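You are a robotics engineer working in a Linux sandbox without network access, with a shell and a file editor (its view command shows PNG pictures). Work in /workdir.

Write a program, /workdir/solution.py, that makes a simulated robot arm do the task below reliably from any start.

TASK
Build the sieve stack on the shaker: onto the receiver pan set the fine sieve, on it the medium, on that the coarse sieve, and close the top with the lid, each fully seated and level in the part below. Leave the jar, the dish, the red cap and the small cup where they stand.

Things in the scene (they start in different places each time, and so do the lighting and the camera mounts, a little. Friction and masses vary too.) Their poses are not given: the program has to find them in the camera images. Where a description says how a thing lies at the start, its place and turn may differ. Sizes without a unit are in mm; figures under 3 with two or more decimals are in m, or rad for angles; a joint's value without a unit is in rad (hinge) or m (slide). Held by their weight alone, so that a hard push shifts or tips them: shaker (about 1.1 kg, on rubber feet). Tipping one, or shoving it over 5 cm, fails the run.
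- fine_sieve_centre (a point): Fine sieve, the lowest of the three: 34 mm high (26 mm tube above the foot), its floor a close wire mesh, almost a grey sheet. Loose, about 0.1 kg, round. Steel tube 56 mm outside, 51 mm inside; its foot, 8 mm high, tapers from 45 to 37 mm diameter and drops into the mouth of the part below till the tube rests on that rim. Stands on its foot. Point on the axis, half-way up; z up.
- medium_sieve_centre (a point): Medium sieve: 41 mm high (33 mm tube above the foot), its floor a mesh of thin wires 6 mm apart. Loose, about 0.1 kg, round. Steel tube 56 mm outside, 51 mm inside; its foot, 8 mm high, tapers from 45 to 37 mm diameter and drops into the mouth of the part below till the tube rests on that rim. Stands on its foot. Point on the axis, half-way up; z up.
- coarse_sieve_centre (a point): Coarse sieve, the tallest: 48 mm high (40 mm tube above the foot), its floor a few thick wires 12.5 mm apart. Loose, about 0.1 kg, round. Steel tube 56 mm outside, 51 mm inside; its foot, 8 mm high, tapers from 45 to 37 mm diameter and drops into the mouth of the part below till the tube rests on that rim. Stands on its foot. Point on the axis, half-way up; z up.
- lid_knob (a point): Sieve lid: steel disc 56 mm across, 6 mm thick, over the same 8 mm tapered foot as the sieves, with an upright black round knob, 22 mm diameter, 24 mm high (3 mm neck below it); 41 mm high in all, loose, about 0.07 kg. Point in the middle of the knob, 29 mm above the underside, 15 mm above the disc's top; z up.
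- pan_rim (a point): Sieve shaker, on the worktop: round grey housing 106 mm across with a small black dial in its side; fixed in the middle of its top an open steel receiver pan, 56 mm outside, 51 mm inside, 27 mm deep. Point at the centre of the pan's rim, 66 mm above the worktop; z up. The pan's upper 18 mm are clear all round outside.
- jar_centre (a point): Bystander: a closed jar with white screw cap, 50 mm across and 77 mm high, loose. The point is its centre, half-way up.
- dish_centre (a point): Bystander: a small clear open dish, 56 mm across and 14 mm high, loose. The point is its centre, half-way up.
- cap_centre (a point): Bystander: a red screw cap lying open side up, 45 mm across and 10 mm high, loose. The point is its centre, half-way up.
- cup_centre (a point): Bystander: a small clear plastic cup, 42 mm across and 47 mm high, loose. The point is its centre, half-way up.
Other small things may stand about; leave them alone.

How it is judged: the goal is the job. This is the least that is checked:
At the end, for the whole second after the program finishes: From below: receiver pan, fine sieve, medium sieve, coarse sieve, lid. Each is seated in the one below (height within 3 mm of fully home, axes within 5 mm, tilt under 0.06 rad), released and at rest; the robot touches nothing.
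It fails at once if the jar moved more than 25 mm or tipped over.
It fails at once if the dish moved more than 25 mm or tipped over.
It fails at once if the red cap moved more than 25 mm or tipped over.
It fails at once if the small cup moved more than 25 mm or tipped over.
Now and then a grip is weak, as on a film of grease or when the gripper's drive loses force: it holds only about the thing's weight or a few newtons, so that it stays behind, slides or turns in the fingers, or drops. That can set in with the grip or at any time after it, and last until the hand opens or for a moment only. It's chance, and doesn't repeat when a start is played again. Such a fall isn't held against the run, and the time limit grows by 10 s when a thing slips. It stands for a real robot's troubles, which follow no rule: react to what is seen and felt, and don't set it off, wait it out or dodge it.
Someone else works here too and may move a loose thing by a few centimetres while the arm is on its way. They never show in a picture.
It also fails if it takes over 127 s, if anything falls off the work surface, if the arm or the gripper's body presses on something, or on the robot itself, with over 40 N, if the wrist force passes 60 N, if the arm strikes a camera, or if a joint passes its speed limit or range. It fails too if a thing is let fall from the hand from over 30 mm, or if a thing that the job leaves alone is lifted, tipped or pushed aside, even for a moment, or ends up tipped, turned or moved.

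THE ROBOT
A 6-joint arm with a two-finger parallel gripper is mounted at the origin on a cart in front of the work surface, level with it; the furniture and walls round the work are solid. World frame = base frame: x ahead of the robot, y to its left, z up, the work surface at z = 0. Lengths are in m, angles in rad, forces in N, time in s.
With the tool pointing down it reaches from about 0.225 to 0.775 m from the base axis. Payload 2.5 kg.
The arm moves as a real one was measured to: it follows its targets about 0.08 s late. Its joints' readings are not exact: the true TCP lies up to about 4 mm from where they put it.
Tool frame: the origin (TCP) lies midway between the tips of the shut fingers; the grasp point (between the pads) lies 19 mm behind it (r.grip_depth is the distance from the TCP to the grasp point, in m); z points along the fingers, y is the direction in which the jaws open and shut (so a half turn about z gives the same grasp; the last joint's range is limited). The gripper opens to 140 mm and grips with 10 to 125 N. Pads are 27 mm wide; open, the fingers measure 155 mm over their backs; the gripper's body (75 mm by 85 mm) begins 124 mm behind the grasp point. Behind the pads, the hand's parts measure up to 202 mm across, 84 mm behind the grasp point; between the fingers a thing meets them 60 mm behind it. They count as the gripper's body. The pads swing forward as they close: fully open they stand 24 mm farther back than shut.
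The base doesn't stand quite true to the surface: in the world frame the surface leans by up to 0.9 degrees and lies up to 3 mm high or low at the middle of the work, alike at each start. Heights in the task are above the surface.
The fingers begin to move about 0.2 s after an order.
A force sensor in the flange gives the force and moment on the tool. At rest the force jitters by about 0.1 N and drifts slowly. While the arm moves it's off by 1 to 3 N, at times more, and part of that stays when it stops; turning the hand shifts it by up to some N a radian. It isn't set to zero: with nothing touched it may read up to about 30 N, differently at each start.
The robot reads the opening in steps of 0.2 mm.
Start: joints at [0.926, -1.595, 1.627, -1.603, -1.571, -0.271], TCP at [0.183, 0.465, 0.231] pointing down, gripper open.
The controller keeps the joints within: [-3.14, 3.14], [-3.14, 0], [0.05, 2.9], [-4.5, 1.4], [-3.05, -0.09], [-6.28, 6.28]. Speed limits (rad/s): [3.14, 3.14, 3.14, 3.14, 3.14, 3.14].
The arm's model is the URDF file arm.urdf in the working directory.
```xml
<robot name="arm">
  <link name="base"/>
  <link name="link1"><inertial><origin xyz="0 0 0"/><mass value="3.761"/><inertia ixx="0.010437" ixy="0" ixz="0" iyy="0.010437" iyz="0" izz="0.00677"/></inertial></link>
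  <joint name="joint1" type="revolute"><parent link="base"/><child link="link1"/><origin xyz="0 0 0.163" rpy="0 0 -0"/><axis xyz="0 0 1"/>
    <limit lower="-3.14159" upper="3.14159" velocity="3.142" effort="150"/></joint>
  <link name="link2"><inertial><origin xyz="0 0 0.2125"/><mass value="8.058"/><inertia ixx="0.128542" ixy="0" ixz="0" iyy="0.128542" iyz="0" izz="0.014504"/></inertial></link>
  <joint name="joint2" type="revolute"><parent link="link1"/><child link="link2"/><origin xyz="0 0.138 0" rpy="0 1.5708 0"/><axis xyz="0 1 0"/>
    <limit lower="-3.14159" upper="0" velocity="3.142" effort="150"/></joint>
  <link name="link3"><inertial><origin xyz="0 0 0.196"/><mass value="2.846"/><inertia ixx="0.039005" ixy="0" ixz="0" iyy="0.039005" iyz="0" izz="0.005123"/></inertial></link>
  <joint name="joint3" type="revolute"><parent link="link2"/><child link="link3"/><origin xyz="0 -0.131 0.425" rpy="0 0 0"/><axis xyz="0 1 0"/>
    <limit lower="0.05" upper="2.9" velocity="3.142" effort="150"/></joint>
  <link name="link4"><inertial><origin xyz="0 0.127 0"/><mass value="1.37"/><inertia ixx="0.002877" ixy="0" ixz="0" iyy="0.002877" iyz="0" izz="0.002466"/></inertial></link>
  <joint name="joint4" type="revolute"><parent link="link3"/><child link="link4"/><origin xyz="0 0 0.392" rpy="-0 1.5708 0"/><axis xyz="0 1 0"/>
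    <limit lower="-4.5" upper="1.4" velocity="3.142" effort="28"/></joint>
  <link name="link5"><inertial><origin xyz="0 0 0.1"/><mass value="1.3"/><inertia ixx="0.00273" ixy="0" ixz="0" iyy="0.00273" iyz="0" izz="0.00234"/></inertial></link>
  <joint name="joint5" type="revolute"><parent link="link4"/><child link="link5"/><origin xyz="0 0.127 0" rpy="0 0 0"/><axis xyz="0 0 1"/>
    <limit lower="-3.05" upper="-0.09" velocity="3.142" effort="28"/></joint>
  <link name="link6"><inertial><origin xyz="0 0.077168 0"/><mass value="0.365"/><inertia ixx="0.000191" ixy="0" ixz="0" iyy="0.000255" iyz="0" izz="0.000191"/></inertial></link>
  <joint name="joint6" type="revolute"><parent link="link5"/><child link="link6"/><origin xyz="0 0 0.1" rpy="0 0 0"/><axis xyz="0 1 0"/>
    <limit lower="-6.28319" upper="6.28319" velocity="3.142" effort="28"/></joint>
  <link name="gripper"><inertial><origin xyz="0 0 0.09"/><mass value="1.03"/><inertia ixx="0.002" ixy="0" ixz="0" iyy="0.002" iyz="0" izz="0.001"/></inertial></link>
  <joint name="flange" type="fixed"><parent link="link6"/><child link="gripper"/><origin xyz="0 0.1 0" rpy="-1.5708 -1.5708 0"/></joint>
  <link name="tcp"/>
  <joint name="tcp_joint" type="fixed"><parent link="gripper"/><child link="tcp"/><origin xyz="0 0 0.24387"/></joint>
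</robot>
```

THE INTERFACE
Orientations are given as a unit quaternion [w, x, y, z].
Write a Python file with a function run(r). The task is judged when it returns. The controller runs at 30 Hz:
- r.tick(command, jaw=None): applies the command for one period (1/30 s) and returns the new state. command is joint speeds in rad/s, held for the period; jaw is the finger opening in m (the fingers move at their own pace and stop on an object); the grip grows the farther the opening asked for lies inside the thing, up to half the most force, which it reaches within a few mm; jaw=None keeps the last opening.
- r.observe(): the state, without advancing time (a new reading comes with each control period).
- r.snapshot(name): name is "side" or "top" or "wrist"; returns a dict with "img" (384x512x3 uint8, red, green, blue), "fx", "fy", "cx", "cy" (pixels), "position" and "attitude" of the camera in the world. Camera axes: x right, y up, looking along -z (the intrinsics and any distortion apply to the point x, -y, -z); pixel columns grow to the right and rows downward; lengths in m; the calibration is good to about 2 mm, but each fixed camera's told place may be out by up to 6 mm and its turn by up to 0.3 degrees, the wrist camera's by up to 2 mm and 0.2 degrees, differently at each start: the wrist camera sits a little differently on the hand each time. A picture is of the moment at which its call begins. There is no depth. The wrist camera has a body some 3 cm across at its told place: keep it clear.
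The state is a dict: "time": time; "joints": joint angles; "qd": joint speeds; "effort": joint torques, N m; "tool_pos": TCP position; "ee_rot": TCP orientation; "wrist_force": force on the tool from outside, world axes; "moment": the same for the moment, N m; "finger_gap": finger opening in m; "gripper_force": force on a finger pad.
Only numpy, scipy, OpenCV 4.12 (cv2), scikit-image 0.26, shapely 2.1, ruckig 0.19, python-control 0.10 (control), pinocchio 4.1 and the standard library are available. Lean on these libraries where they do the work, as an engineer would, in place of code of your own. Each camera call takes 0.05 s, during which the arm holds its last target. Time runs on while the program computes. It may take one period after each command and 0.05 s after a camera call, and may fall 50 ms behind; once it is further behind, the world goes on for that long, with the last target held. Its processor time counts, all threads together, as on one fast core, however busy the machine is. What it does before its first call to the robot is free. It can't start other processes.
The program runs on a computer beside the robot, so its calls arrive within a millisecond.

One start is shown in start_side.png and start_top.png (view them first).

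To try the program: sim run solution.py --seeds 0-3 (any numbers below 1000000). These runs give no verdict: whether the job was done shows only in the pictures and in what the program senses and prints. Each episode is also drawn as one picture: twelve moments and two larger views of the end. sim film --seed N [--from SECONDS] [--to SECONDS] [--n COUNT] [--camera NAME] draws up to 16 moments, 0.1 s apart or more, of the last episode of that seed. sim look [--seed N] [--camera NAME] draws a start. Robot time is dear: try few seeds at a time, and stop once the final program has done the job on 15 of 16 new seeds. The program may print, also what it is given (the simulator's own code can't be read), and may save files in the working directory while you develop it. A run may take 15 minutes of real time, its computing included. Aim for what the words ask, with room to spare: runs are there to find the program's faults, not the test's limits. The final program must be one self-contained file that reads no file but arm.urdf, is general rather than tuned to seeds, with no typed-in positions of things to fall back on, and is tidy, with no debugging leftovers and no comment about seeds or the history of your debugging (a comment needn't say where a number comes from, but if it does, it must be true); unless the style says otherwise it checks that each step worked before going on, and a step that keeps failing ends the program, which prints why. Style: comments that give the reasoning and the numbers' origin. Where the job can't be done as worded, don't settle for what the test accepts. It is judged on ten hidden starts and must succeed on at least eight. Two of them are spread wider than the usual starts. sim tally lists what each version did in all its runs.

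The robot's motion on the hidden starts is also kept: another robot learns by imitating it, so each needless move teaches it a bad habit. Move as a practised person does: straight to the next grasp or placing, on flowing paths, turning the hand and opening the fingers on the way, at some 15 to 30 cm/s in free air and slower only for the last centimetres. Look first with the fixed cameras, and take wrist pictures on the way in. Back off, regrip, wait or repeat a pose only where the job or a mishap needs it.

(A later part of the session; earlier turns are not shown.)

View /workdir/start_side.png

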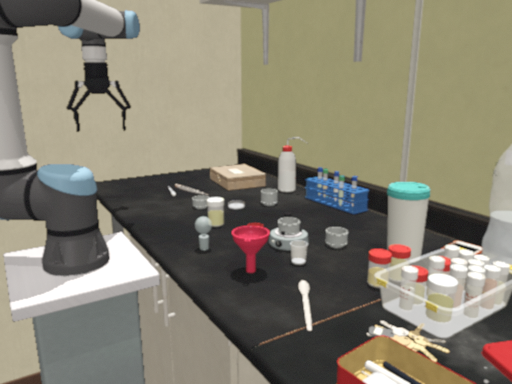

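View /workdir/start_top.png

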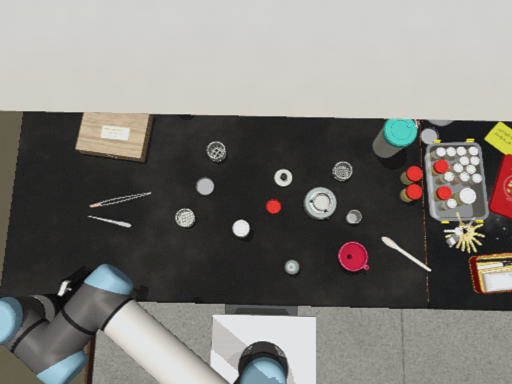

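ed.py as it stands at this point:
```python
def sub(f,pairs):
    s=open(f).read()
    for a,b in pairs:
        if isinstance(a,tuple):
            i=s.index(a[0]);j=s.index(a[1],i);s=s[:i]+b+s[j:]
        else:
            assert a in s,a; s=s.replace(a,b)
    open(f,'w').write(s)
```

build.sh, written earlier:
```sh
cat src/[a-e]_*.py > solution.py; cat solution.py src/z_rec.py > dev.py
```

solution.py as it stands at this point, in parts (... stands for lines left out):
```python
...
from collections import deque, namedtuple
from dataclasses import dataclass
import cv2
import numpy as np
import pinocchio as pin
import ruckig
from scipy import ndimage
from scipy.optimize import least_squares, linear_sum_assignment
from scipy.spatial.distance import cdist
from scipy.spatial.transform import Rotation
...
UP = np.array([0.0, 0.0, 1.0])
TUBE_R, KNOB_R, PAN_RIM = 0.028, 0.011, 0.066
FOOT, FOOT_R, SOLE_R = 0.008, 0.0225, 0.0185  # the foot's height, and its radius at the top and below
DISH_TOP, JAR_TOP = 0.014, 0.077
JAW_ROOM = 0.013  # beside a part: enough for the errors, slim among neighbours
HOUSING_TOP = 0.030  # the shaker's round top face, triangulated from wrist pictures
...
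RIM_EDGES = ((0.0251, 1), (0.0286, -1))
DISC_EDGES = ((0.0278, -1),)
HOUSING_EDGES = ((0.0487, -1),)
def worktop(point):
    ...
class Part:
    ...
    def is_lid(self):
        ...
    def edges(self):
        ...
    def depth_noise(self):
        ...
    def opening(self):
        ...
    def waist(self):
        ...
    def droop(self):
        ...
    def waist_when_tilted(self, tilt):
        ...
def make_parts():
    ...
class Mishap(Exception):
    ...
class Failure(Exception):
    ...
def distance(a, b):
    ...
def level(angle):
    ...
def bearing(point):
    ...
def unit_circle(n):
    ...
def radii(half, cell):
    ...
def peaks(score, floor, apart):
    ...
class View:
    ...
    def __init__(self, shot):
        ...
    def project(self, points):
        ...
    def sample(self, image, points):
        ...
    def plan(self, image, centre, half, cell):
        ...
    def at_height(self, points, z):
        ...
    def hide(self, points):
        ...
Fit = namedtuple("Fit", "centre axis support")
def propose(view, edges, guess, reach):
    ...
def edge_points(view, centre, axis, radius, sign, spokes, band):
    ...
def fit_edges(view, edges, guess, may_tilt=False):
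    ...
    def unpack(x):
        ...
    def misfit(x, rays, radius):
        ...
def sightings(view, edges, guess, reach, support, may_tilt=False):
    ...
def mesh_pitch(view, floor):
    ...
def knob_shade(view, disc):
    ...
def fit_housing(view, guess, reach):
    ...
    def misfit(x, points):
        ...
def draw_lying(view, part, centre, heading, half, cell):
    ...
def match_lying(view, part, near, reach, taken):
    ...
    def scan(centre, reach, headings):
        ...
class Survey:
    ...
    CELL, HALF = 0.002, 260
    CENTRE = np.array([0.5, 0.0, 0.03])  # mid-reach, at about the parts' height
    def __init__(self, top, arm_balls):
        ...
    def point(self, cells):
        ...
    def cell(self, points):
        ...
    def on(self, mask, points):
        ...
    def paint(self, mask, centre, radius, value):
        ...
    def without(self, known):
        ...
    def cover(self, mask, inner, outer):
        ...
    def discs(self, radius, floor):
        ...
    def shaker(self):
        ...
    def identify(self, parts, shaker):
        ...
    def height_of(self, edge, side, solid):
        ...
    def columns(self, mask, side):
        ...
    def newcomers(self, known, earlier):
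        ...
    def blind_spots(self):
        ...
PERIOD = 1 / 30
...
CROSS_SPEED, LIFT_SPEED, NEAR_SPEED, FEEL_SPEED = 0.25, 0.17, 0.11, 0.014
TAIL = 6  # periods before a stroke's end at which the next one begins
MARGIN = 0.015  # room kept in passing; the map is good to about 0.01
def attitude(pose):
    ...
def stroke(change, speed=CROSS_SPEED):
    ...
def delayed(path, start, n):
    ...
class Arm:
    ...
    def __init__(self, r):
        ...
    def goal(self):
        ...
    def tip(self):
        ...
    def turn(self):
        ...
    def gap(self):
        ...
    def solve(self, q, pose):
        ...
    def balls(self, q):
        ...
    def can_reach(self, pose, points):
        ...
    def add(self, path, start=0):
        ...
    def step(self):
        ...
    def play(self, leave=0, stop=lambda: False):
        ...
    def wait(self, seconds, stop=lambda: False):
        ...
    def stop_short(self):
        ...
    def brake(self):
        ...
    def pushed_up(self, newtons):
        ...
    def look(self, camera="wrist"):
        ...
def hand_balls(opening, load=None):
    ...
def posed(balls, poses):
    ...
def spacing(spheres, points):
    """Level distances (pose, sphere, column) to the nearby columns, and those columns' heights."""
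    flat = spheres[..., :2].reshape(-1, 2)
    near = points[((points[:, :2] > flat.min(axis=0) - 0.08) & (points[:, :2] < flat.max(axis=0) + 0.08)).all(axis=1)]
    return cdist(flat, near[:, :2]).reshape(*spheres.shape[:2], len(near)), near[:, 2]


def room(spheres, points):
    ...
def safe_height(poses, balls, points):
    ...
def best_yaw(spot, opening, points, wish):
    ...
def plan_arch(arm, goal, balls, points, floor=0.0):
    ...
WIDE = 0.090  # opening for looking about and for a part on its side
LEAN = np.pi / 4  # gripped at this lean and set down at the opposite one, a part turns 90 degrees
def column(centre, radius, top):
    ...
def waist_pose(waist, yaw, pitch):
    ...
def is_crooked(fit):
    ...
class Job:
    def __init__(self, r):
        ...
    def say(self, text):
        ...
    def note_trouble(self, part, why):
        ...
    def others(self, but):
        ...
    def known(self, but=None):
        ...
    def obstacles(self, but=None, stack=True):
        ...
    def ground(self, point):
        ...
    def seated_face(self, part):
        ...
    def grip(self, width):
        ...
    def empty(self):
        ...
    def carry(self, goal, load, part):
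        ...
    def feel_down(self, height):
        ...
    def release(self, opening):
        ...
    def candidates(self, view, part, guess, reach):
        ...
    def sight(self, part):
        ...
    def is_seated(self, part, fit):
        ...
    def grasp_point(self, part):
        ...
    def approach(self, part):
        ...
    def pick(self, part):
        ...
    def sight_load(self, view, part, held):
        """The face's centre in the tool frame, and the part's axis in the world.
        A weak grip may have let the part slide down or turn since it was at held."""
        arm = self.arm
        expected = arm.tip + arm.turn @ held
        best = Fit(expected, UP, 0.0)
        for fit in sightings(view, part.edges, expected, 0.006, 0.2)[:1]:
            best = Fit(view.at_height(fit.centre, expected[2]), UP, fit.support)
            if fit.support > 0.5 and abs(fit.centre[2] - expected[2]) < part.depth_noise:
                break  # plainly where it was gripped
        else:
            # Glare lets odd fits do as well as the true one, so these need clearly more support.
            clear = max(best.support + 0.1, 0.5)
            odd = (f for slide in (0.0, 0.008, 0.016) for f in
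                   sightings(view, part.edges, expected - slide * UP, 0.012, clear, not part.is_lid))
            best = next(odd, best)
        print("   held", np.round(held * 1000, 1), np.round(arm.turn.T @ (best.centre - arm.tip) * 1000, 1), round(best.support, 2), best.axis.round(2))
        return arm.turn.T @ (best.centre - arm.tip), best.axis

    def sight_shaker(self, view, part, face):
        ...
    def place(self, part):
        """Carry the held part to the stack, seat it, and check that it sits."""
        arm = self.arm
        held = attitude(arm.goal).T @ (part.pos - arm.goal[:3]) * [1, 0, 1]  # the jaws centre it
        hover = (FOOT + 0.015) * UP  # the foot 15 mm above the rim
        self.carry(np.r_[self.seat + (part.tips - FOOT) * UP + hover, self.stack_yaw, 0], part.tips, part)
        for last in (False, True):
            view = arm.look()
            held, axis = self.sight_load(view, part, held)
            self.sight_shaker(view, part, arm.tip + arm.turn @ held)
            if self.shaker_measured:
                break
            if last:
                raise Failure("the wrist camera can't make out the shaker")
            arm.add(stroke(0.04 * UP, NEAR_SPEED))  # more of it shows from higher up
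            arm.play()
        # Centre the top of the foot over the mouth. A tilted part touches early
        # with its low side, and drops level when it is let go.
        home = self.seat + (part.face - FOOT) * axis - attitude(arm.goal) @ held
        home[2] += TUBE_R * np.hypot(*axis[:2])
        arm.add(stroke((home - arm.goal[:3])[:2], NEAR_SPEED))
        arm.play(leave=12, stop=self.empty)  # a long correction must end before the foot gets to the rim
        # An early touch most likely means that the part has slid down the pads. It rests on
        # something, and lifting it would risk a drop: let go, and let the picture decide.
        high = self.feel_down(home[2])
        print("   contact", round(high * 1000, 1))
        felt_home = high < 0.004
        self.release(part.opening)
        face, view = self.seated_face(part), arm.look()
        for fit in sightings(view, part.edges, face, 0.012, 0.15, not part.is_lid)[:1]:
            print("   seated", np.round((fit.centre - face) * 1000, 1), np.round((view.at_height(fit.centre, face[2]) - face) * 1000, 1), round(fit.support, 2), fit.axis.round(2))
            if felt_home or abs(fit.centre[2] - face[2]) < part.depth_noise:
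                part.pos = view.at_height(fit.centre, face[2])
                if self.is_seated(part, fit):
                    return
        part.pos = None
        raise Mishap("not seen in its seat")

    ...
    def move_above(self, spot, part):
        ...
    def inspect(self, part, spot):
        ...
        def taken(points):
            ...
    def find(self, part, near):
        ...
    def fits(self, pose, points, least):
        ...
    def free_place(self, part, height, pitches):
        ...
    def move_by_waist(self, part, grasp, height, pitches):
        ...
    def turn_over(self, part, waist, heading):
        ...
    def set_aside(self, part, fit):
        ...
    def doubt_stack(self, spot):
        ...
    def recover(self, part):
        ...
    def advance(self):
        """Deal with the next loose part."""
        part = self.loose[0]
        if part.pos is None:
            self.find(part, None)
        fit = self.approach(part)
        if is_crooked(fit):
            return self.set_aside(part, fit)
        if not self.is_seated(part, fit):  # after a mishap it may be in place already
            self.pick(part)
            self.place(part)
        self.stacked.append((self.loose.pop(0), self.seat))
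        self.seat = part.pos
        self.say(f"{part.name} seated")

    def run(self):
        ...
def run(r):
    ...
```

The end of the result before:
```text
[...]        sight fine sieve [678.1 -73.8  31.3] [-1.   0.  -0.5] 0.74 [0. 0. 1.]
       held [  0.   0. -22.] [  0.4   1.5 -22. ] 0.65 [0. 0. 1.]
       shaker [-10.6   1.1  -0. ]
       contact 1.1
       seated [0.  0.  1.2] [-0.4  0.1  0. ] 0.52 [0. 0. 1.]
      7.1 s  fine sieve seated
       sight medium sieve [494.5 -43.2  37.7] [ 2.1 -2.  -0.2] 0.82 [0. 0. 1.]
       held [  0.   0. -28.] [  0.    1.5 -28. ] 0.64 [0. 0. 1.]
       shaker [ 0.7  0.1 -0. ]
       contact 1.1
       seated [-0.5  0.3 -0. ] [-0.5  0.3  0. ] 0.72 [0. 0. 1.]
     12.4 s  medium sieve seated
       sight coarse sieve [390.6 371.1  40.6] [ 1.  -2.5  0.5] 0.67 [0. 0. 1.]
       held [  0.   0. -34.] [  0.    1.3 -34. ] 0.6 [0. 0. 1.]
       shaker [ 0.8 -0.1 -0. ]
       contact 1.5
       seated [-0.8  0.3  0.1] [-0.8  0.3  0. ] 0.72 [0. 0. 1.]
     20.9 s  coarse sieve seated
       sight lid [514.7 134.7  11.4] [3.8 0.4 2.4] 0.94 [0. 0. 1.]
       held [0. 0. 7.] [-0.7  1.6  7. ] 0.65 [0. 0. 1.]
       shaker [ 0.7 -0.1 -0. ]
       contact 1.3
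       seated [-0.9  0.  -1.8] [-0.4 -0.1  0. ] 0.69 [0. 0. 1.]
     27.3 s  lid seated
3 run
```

```bash
cd /workdir && cat show.py; python show.py 3 17 25; ls pics | grep _3.png
```

View /workdir/m.png

View /workdir/p.png

```text
import pickle,cv2,numpy as np,sys,matplotlib.pyplot as plt
log,shots=pickle.load(open(f'data/r_{sys.argv[1]}.pkl','rb'))
t0,t1=(float(sys.argv[2]),float(sys.argv[3])) if len(sys.argv)>2 else (0,999)
ims=[]
for n,s,w in shots:
    if not t0<=s['time']<=t1 or s['time']<.3: continue
    im=cv2.resize(w['img'][40:310,125:395],(480,480),interpolation=cv2.INTER_CUBIC) if n=='wrist' and len(sys.argv)<5 else cv2.resize(np.pad(w['img'],((0,128),(0,0),(0,0))),(480,480))
    cv2.putText(im,'%.1f'%s['time'],(5,25),0,.8,(255,255,0),2);ims.append(im)
ims+=[ims[0]*0]*(-len(ims)%4)
cv2.imwrite('m.png',np.vstack([np.hstack(ims[i:i+4]) for i in range(0,len(ims),4)])[...,::-1])
log=[l for l in log if t0<=l[2]['time']<=t1]
g=lambda k:np.array([l[2][k] for l in log]);t=g('time');p=g('tool_pos')
fig,a=plt.subplots(5,1,figsize=(18,13),sharex=True)
a[0].plot(t,p[:,2]);v=np.diff(p,axis=0)/np.diff(t)[:,None];a[1].plot(t[1:],np.linalg.norm(v,axis=1),t[1:],np.linalg.norm(v[:,:2],axis=1),t[1:],v[:,2])
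a[2].plot(t,g('wrist_force')-g('wrist_force')[0]);a[3].plot(t,g('finger_gap')*1000,t,g('gripper_force'));a[4].plot(t,g('qd'))
for x in a:x.grid()
plt.tight_layout();plt.savefig('p.png')
film_39_3.png
film_4_3.png
film_53_3.png
film_80_3.png
film_83_3.png
look_3.png
```

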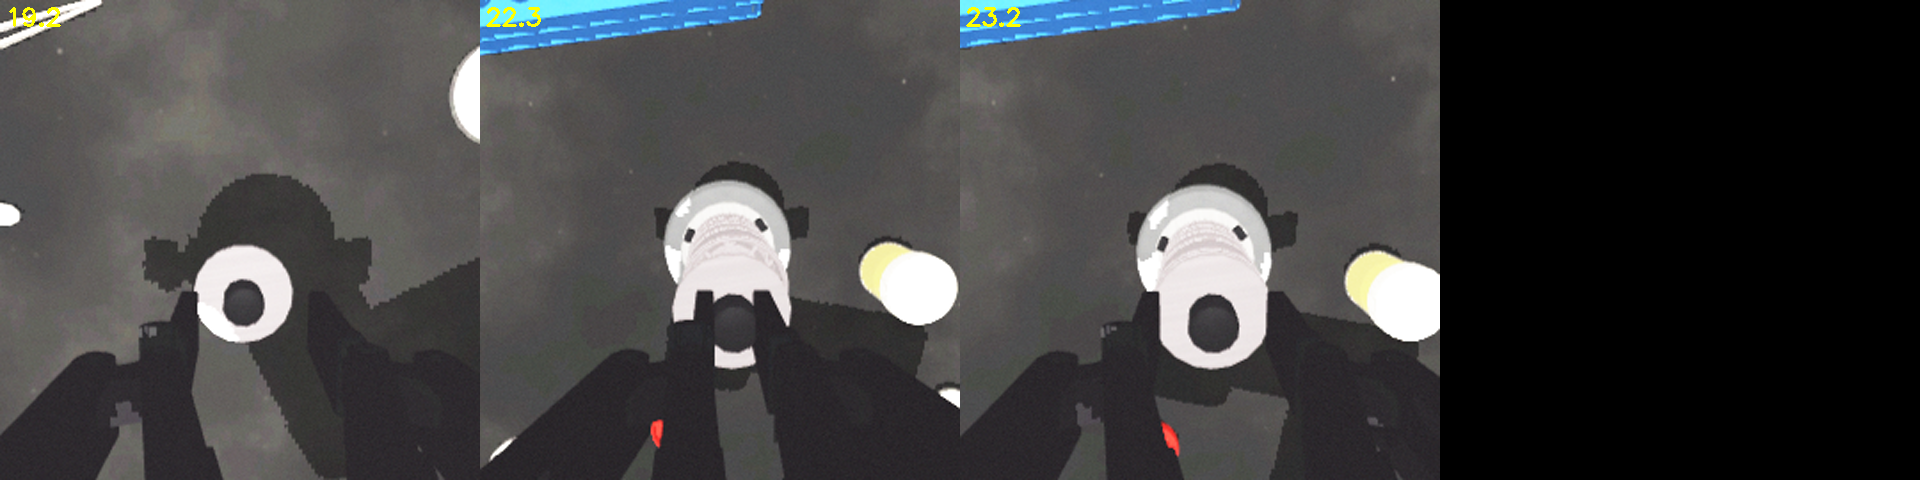

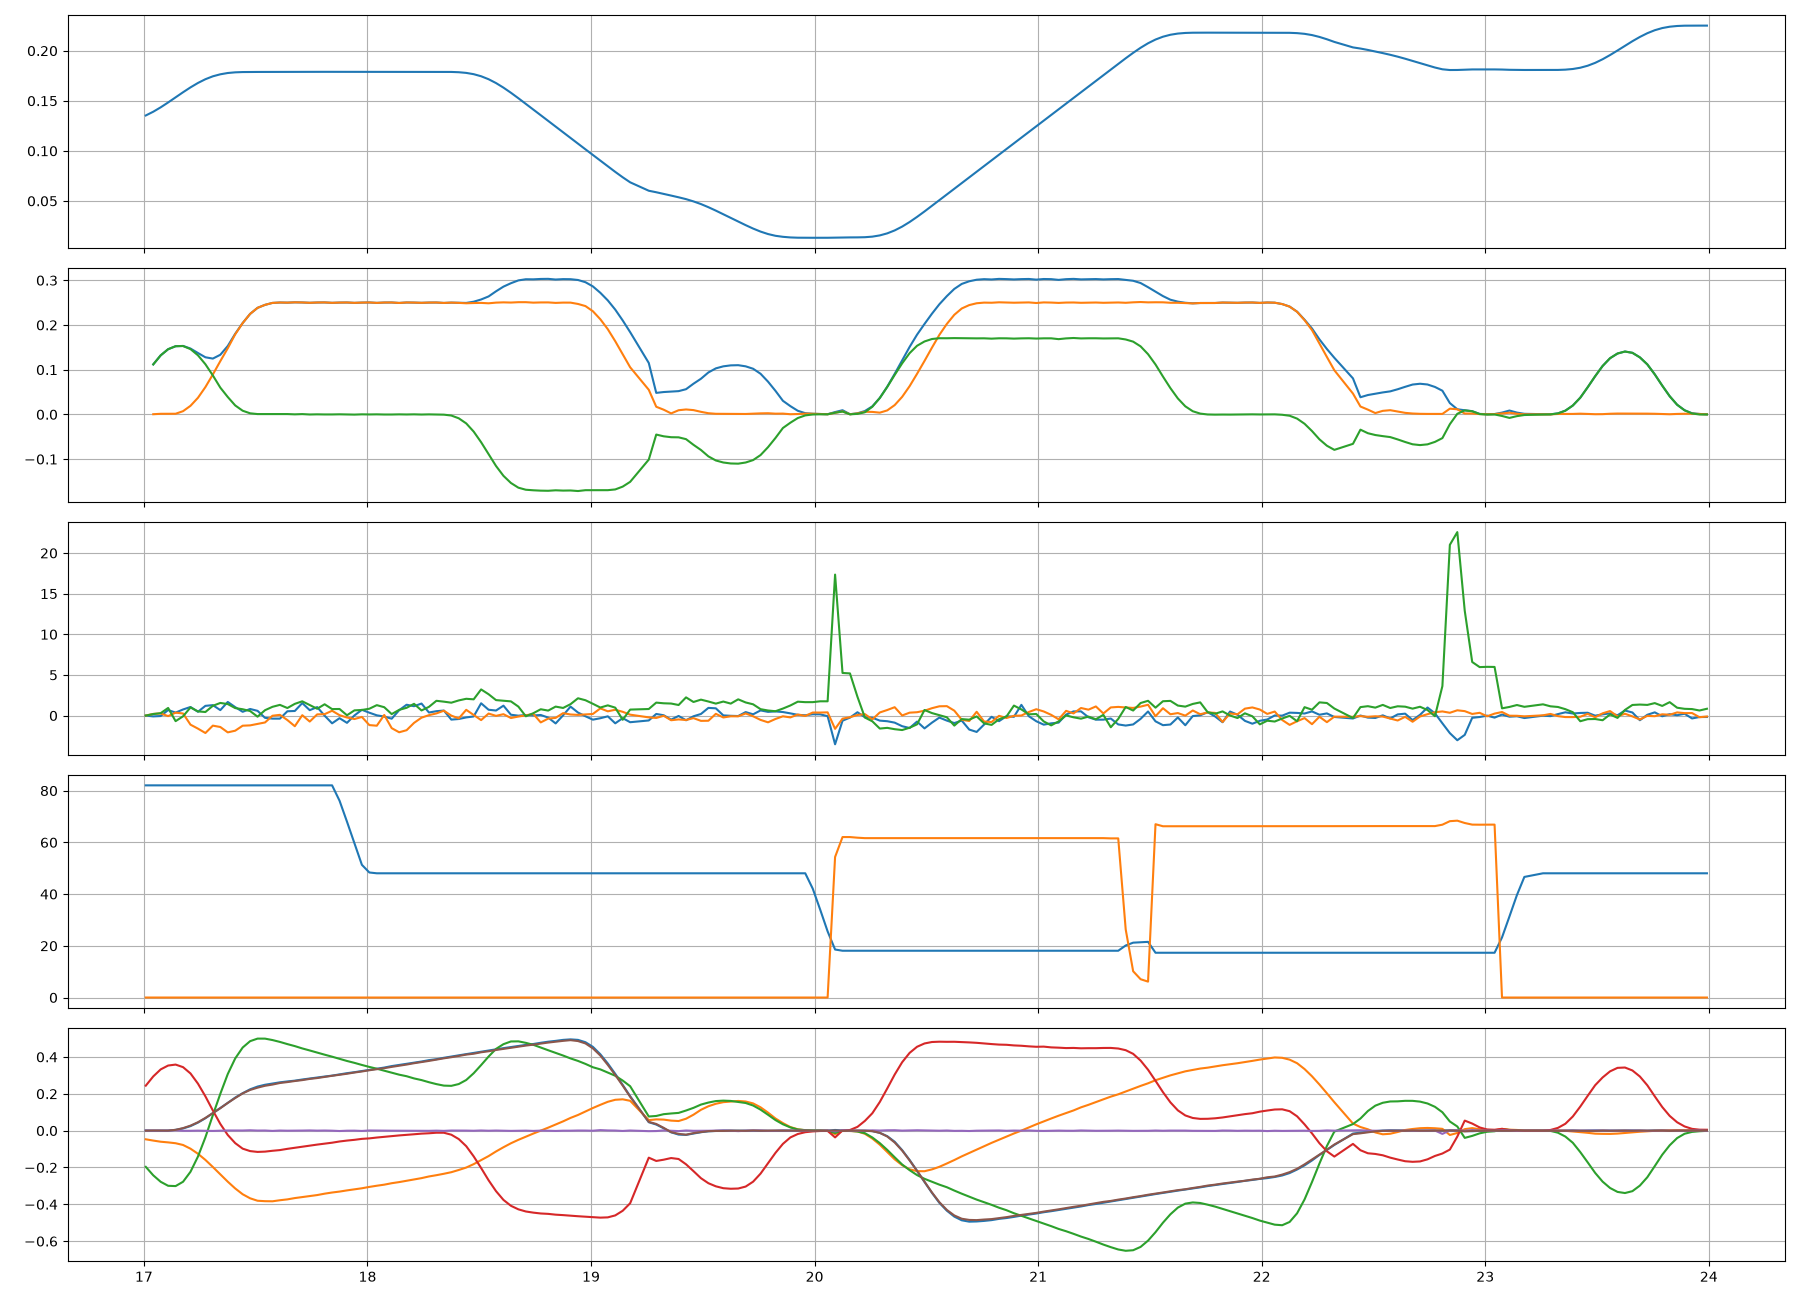

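```bash
cd /workdir && cp -r src src_debug && sed -i '/^ *print("   /d' src/b_vision.py src/e_job.py && python - <<'E'
from ed import sub
sub('src/e_job.py',[
('''        high = self.feel_down(home[2])
        felt_home = high < 0.004
''','''        felt_home = self.feel_down(home[2]) < 0.004
'''),
('''        self.stacked.append((self.loose.pop(0), self.seat))
        self.seat = part.pos
        self.say(f"{part.name} seated")
''','''        self.say(f"{part.name} seated, {1000 * distance(part.pos, self.seat):.1f} mm off centre")
        self.stacked.append((self.loose.pop(0), self.seat))
        self.seat = part.pos
''')])
sub('src/d_arm.py',[('''        near = points''','''        near = points''')] if 0 else [])
E
sh build.sh; grep -n 'print\|seed\|debug' solution.py; awk 'length>115{print FILENAME": "FNR": "length}' solution.py; python -m pyflakes solution.py 2>&1 | head; python - <<'E'
import ast,re,collections
s=open('solution.py').read();t=ast.parse(s)
names=set()
for n in ast.walk(t):
    if isinstance(n,(ast.FunctionDef,ast.ClassDef)):names.add(n.name)
    elif isinstance(n,ast.Name) and isinstance(n.ctx,ast.Store):names.add(n.id)
    elif isinstance(n,ast.Attribute) and isinstance(n.ctx,ast.Store):names.add(n.attr)
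    elif isinstance(n,ast.alias):names.add(n.asname or n.name)
print([n for n in names if len(re.findall(r'\b'+n+r'\b',s))<2])
for f in ast.walk(t):
    if isinstance(f,ast.FunctionDef):
        st={n.id for n in ast.walk(f) if isinstance(n,ast.Name) and isinstance(n.ctx,ast.Store)}|{a.arg for a in f.args.args}
        ld={n.id for n in ast.walk(f) if isinstance(n,ast.Name) and isinstance(n.ctx,ast.Load)}
        if st-ld-{'_','self'}:print(f.name,st-ld)
E
wc -l solution.py; grep -n -B3 -A1 '^# -----' solution.py | head -60
```

```text
816:        print(f"{self.arm.state['time']:5.1f} s  {text}")
1229:        print("Stopped:", why)
solution.py: 714: 118
['max_acceleration', 'max_jerk', 'target_position', 'max_velocity']
1229 solution.py
110-    """A step that can't be made to work; the text says why."""
111-
112-
113:# ------------------------------------------------------------------ geometry
114-
--
186-        self.grey[mask > 0] = np.nan
187-
188-
189:# -------------------------------------------------------------- wrist camera
190-
--
380-    return pose if score > 0.82 else None  # true matches in wrist pictures scored 0.88 or more
381-
382-
383:# ------------------------------------------------------------- fixed cameras
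384-
--
536-        return sorted(spots, key=lambda p: abs(p[1]))
537-
538-
539:# -------------------------------------------------------------------- motion
540-
--
688-        return View(self.r.snapshot(camera))
689-
690-
691:# ------------------------------------------------------------ keeping clear
692-
--
767-            arm.add(path, now + t)
768-
769-
770:# ------------------------------------------------------------------- the job
771-
```

```bash
cd /workdir && python - <<'E'
from ed import sub
sub('src/d_arm.py',[('''    near = points[((points[:, :2] > flat.min(axis=0) - 0.08) & (points[:, :2] < flat.max(axis=0) + 0.08)).all(axis=1)]
''','''    low, high = flat.min(axis=0) - 0.08, flat.max(axis=0) + 0.08
    near = points[((points[:, :2] > low) & (points[:, :2] < high)).all(axis=1)]
''')])
sub('src/e_job.py',[('''        best = Fit(expected, UP, 0.0)
        for fit in sightings(view, part.edges, expected, 0.006, 0.2)[:1]:
            best = Fit(view.at_height(fit.centre, expected[2]), UP, fit.support)
            if fit.support > 0.5 and abs(fit.centre[2] - expected[2]) < part.depth_noise:
                break  # plainly where it was gripped
        else:
''','''        fit = next(iter(sightings(view, part.edges, expected, 0.006, 0.2)), Fit(expected, UP, 0.0))
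        best = fit._replace(centre=view.at_height(fit.centre, expected[2]))  # as it was gripped
        if fit.support < 0.5 or abs(fit.centre[2] - expected[2]) > part.depth_noise:
'''),("clear = max(best.support + 0.1, 0.5)","clear = max(fit.support + 0.1, 0.5)")])
E
sh build.sh; sim run solution.py --seeds 300-303
```

```text
seed 300: ran (24.96 s, 0.12 s of it while the program computed)
  peaks (forces smoothed over 0.04 s; joint_speed as a share of its limit): {'wrist_N': 12.72, 'joint_speed': 0.25}; upsets: ['fine_sieve was moved 15 mm at 2.8 s']
  printed:
      6.9 s  fine sieve seated, 0.7 mm off centre
     12.4 s  medium sieve seated, 0.1 mm off centre
     17.2 s  coarse sieve seated, 0.1 mm off centre
     22.8 s  lid seated, 1.2 mm off centre
seed 301: ran (26.42 s, 0.11 s of it while the program computed)
  peaks (forces smoothed over 0.04 s; joint_speed as a share of its limit): {'wrist_N': 11.36, 'joint_speed': 0.24}; upsets: ['fine_sieve was moved 23 mm at 3.0 s']
  printed:
      7.7 s  fine sieve seated, 0.3 mm off centre
     13.8 s  medium sieve seated, 0.3 mm off centre
     18.8 s  coarse sieve seated, 0.2 mm off centre
     24.3 s  lid seated, 1.2 mm off centre
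seed 302: ran (23.74 s, 0.06 s of it while the program computed)
  peaks (forces smoothed over 0.04 s; joint_speed as a share of its limit): {'wrist_N': 10.97, 'joint_speed': 0.37}; upsets: ['fine_sieve was moved 35 mm at 0.8 s']
  printed:
      5.9 s  fine sieve seated, 0.3 mm off centre
     11.1 s  medium sieve seated, 0.3 mm off centre
     16.2 s  coarse sieve seated, 0.4 mm off centre
     21.6 s  lid seated, 1.2 mm off centre
seed 303: ran (23.89 s, 0.09 s of it while the program computed)
  peaks (forces smoothed over 0.04 s; joint_speed as a share of its limit): {'wrist_N': 13.02, 'joint_speed': 0.29}
  printed:
      5.6 s  fine sieve seated, 0.8 mm off centre
     11.4 s  medium sieve seated, 0.1 mm off centre
     16.5 s  coarse sieve seated, 0.3 mm off centre
     21.7 s  lid seated, 0.3 mm off centre
seed 300 drawn, picture: /workdir/pics/film_87_300.png
seed 301 drawn, picture: /workdir/pics/film_87_301.png
seed 302 drawn, picture: /workdir/pics/film_87_302.png
seed 303 drawn, picture: /workdir/pics/film_87_303.png
4 run
```

View /workdir/pics/film_87_300.png

```bash
cd /workdir && sim run solution.py --seeds 304-309
```

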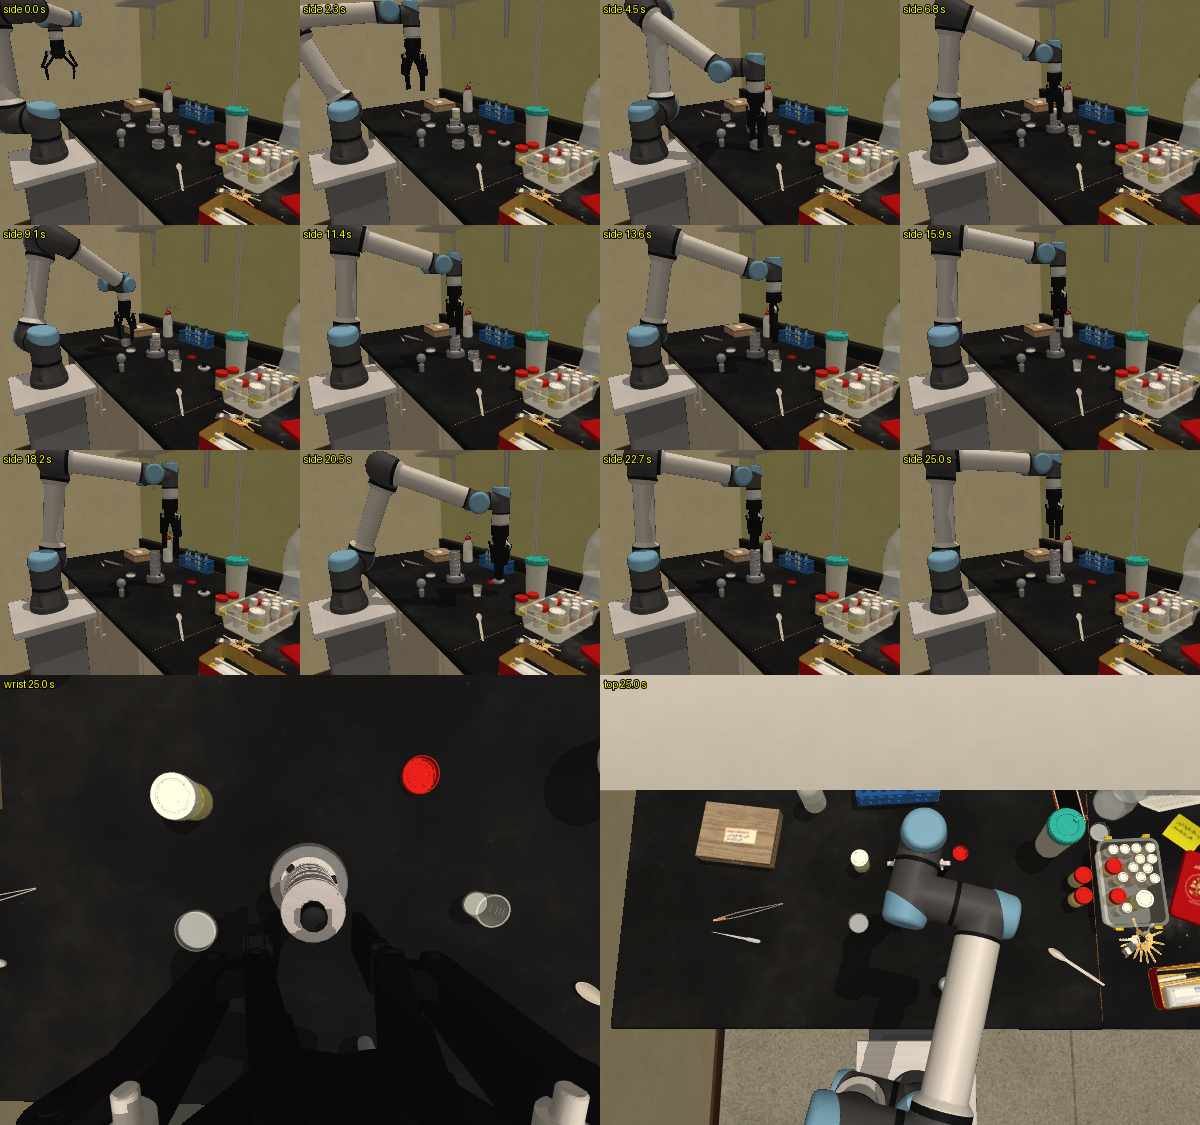

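```text
seed 304: ran (24.77 s, 0.07 s of it while the program computed)
  peaks (forces smoothed over 0.04 s; joint_speed as a share of its limit): {'wrist_N': 12.96, 'joint_speed': 0.41}
  printed:
      7.1 s  fine sieve seated, 0.2 mm off centre
     12.1 s  medium sieve seated, 0.1 mm off centre
     17.4 s  coarse sieve seated, 0.5 mm off centre
     22.6 s  lid seated, 0.3 mm off centre
seed 305: ran (30.56 s, 0.06 s of it while the program computed)
  peaks (forces smoothed over 0.04 s; joint_speed as a share of its limit): {'wrist_N': 13.96, 'joint_speed': 0.28}; upsets: ['fine_sieve was moved 32 mm at 2.6 s']
  printed:
      7.6 s  fine sieve seated, 0.7 mm off centre
     15.3 s  medium sieve seated, 0.6 mm off centre
     22.0 s  coarse sieve seated, 0.5 mm off centre
     28.4 s  lid seated, 0.4 mm off centre
seed 306: ran (26.47 s, 0.08 s of it while the program computed)
  peaks (forces smoothed over 0.04 s; joint_speed as a share of its limit): {'wrist_N': 12.23, 'joint_speed': 0.21}; upsets: ['fine_sieve was moved 31 mm at 2.7 s']
  printed:
      8.0 s  fine sieve seated, 0.1 mm off centre
     12.6 s  medium sieve seated, 0.1 mm off centre
     17.9 s  coarse sieve seated, 0.8 mm off centre
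     24.3 s  lid seated, 1.2 mm off centre
seed 307: ran (25.45 s, 0.12 s of it while the program computed)
  peaks (forces smoothed over 0.04 s; joint_speed as a share of its limit): {'wrist_N': 14.6, 'joint_speed': 0.32}
  printed:
      6.5 s  fine sieve seated, 0.5 mm off centre
     11.4 s  medium sieve seated, 0.4 mm off centre
     16.8 s  coarse sieve seated, 0.7 mm off centre
     23.3 s  lid seated, 0.4 mm off centre
seed 308: ran (31.1 s, 0.12 s of it while the program computed)
  peaks (forces smoothed over 0.04 s; joint_speed as a share of its limit): {'wrist_N': 10.31, 'joint_speed': 0.24}; upsets: ['fine_sieve was moved 21 mm at 2.6 s']
  printed:
      7.3 s  fine sieve seated, 0.5 mm off centre
     14.2 s  medium sieve seated, 0.6 mm off centre
     22.7 s  coarse sieve seated, 0.2 mm off centre
     28.9 s  lid seated, 0.2 mm off centre
seed 309: ran (28.5 s, 0.12 s of it while the program computed)
  peaks (forces smoothed over 0.04 s; joint_speed as a share of its limit): {'wrist_N': 11.03, 'joint_speed': 0.38}
  printed:
      7.3 s  fine sieve seated, 0.2 mm off centre
     15.2 s  medium sieve seated, 0.3 mm off centre
     21.0 s  coarse sieve seated, 0.4 mm off centre
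     26.4 s  lid seated, 0.2 mm off centre
seed 304 drawn, picture: /workdir/pics/film_93_304.png
seed 305 drawn, picture: /workdir/pics/film_93_305.png
seed 306 drawn, picture: /workdir/pics/film_93_306.png
seed 307 drawn, picture: /workdir/pics/film_93_307.png
seed 308 drawn, picture: /workdir/pics/film_93_308.png
seed 309 drawn, picture: /workdir/pics/film_93_309.png
6 run
```

```bash
cd /workdir && sim run solution.py --seeds 310-315; python - <<'E'
import cv2,glob,numpy as np
T=[]
for s in range(300,316):
    f=glob.glob(f'pics/film_*_{s}.png')[0];im=cv2.imread(f)
    a=cv2.resize(im[0:225,0:300][70:190,90:250],(240,180),interpolation=cv2.INTER_CUBIC)
    b=cv2.resize(im[450:675,900:1200][70:190,90:250],(240,180),interpolation=cv2.INTER_CUBIC)
    w=cv2.resize(im[780:1020,200:420],(240,360*240//330),interpolation=cv2.INTER_CUBIC);w=np.pad(w,((0,360-len(w)),(0,0),(0,0)))
    t=np.hstack([np.vstack([a,b]),w]);cv2.putText(t,str(s),(260,320),0,1,(0,255,255),2);T.append(t)
cv2.imwrite('m.png',np.vstack([np.hstack(T[i:i+4]) for i in range(0,16,4)]))
E
```

View /workdir/m.png

```text
seed 310: ran (27.35 s, 0.12 s of it while the program computed)
  peaks (forces smoothed over 0.04 s; joint_speed as a share of its limit): {'wrist_N': 12.65, 'joint_speed': 0.2}
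  printed:
      6.2 s  fine sieve seated, 0.2 mm off centre
     14.3 s  medium sieve seated, 0.6 mm off centre
     19.9 s  coarse sieve seated, 0.2 mm off centre
     25.2 s  lid seated, 0.2 mm off centre
seed 311: ran (25.82 s, 0.12 s of it while the program computed)
  peaks (forces smoothed over 0.04 s; joint_speed as a share of its limit): {'wrist_N': 11.71, 'joint_speed': 0.32}
  printed:
      6.8 s  fine sieve seated, 0.3 mm off centre
     11.7 s  medium sieve seated, 0.4 mm off centre
     18.3 s  coarse sieve seated, 0.5 mm off centre
     23.7 s  lid seated, 0.3 mm off centre
seed 312: ran (31.41 s, 0.12 s of it while the program computed)
  peaks (forces smoothed over 0.04 s; joint_speed as a share of its limit): {'wrist_N': 12.8, 'joint_speed': 0.34}; upsets: ['fine_sieve was moved 31 mm at 1.9 s']
  printed:
      6.9 s  fine sieve seated, 0.3 mm off centre
     13.2 s  medium sieve seated, 0.1 mm off centre
     21.9 s  coarse sieve seated, 0.2 mm off centre
     29.3 s  lid seated, 0.3 mm off centre
seed 313: ran (32.04 s, 0.12 s of it while the program computed)
  peaks (forces smoothed over 0.04 s; joint_speed as a share of its limit): {'wrist_N': 12.11, 'joint_speed': 0.21}; upsets: ['fine_sieve was moved 16 mm at 3.0 s']
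  printed:
      9.5 s  fine sieve seated, 0.4 mm off centre
     16.8 s  medium sieve seated, 0.1 mm off centre
     22.9 s  coarse sieve seated, 0.2 mm off centre
     29.9 s  lid seated, 0.3 mm off centre
seed 314: ran (27.04 s, 0.12 s of it while the program computed)
  peaks (forces smoothed over 0.04 s; joint_speed as a share of its limit): {'wrist_N': 10.07, 'joint_speed': 0.39}; upsets: ['fine_sieve was moved 18 mm at 3.4 s']
  printed:
      8.5 s  fine sieve seated, 0.2 mm off centre
     14.6 s  medium sieve seated, 0.2 mm off centre
     19.4 s  coarse sieve seated, 0.4 mm off centre
     24.9 s  lid seated, 1.3 mm off centre
seed 315: ran (23.23 s, 0.1 s of it while the program computed)
  peaks (forces smoothed over 0.04 s; joint_speed as a share of its limit): {'wrist_N': 12.42, 'joint_speed': 0.34}
  printed:
      6.1 s  fine sieve seated, 0.5 mm off centre
     11.0 s  medium sieve seated, 0.1 mm off centre
     15.8 s  coarse sieve seated, 0.1 mm off centre
     21.1 s  lid seated, 0.3 mm off centre
seed 310 drawn, picture: /workdir/pics/film_99_310.png
seed 311 drawn, picture: /workdir/pics/film_99_311.png
seed 312 drawn, picture: /workdir/pics/film_99_312.png
seed 313 drawn, picture: /workdir/pics/film_99_313.png
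seed 314 drawn, picture: /workdir/pics/film_99_314.png
seed 315 drawn, picture: /workdir/pics/film_99_315.png
6 run
```

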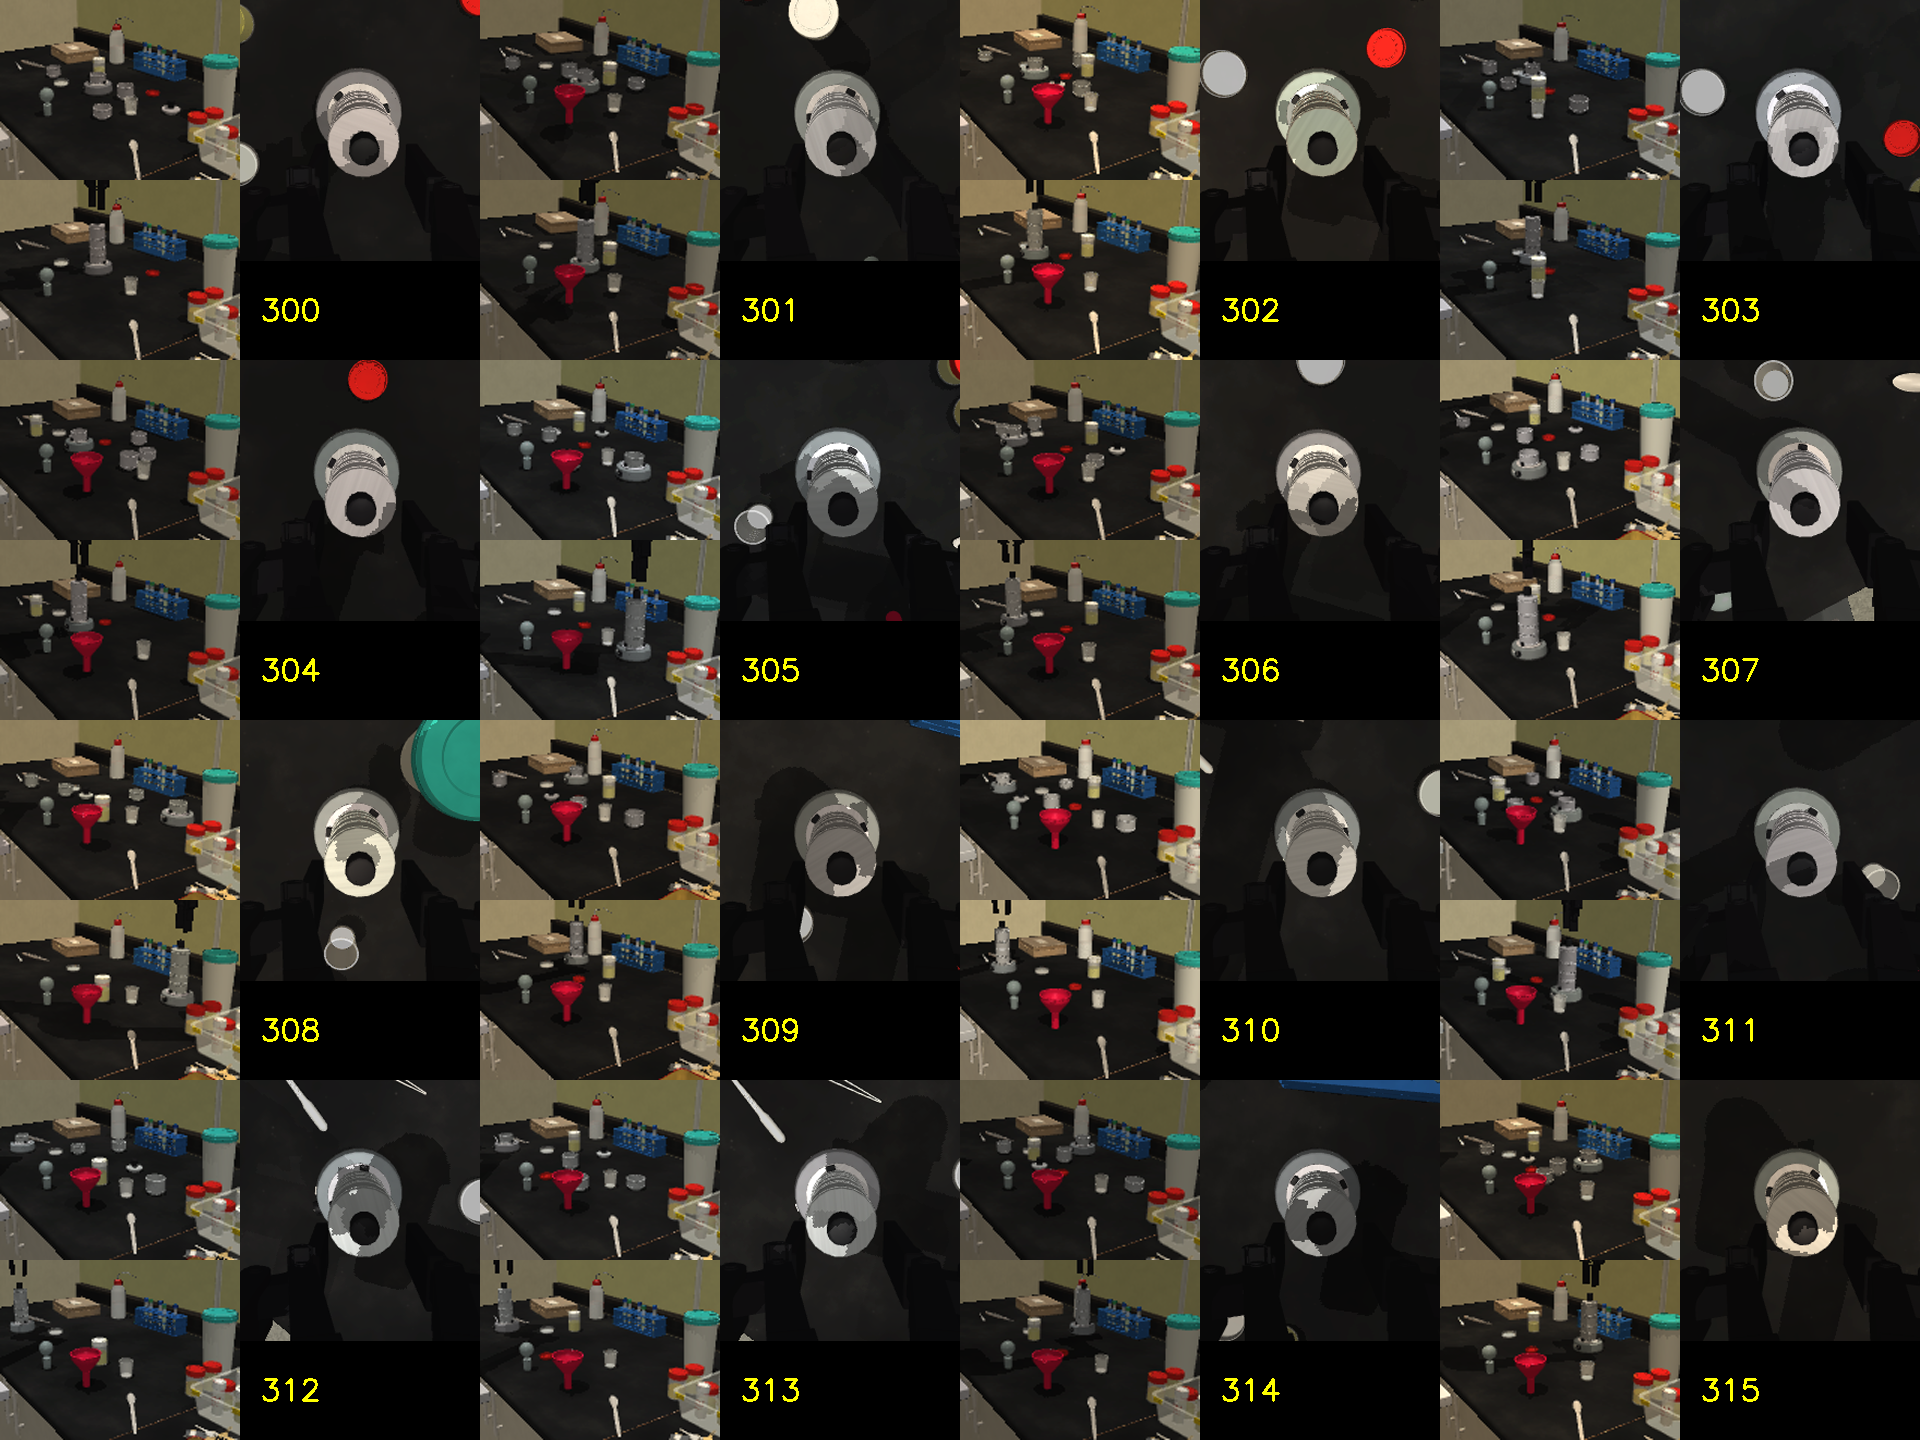

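```bash
cd /workdir && sim tally | tail -25; sim tally | head -5; grep -n 'open(\|pickle\|import' solution.py; md5sum solution.py; grep -c "upsets" /dev/null
```

```text
versions 1-5: 39 runs
version 6, drop.py: 6 runs, on seeds 9-14; peak wrist force 13 N, highest fall 149 mm, largest shift of a thing to be left alone 72 mm
version 7, dev.py: 8 runs, on seeds 2-5,9-10,20-21; peak wrist force 40 N, highest fall 1 mm, largest shift of a thing to be left alone 0 mm
version 8, inject.py: 4 runs, on seeds 11-14; peak wrist force 28 N, highest fall 807 mm, largest shift of a thing to be left alone 6 mm
version 9, inject.py: 4 runs, on seeds 11-14; peak wrist force 22 N, highest fall 128 mm, largest shift of a thing to be left alone 2 mm
version 10, dev.py: 8 runs, on seeds 21-22,106,110,128,146,151,154; peak wrist force 13 N, highest fall 0 mm, largest shift of a thing to be left alone 0 mm
version 11, inject.py: 1 runs, on seeds 154; peak wrist force 11 N, highest fall 0 mm, largest shift of a thing to be left alone 0 mm
version 12, inject.py: 2 runs, on seeds 22,106; peak wrist force 18 N, highest fall 14 mm, largest shift of a thing to be left alone 0 mm
version 13, inject.py: 2 runs, on seeds 22,106; peak wrist force 63 N, highest fall 12 mm, largest shift of a thing to be left alone 0 mm
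version 14, inject.py: 3 runs, on seeds 22,106,151; peak wrist force 40 N, highest fall 110 mm, largest shift of a thing to be left alone 0 mm
version 15, inject.py: 3 runs, on seeds 3,22,106; peak wrist force 40 N, highest fall 72 mm, largest shift of a thing to be left alone 0 mm
version 16, dev.py: 3 runs, on seeds 3,5,9; peak wrist force 18 N, highest fall 0 mm, largest shift of a thing to be left alone 0 mm
version 17, solution.py as it stands: 16 runs, on seeds 300-315; peak wrist force 15 N, highest fall 0 mm, largest shift of a thing to be left alone 0 mm
versions 1-5: 39 runs
version 6, drop.py: 6 runs, on seeds 9-14; peak wrist force 13 N, highest fall 149 mm, largest shift of a thing to be left alone 72 mm
version 7, dev.py: 8 runs, on seeds 2-5,9-10,20-21; peak wrist force 40 N, highest fall 1 mm, largest shift of a thing to be left alone 0 mm
version 8, inject.py: 4 runs, on seeds 11-14; peak wrist force 28 N, highest fall 807 mm, largest shift of a thing to be left alone 6 mm
version 9, inject.py: 4 runs, on seeds 11-14; peak wrist force 22 N, highest fall 128 mm, largest shift of a thing to be left alone 2 mm
13:from collections import deque, namedtuple
14:from dataclasses import dataclass
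16:import cv2
17:import numpy as np
18:import pinocchio as pin
19:import ruckig
20:from scipy import ndimage
21:from scipy.optimize import least_squares, linear_sum_assignment
22:from scipy.spatial.distance import cdist
23:from scipy.spatial.transform import Rotation
06ae6c04da01d965e491dac6cf5be988  solution.py
0
```

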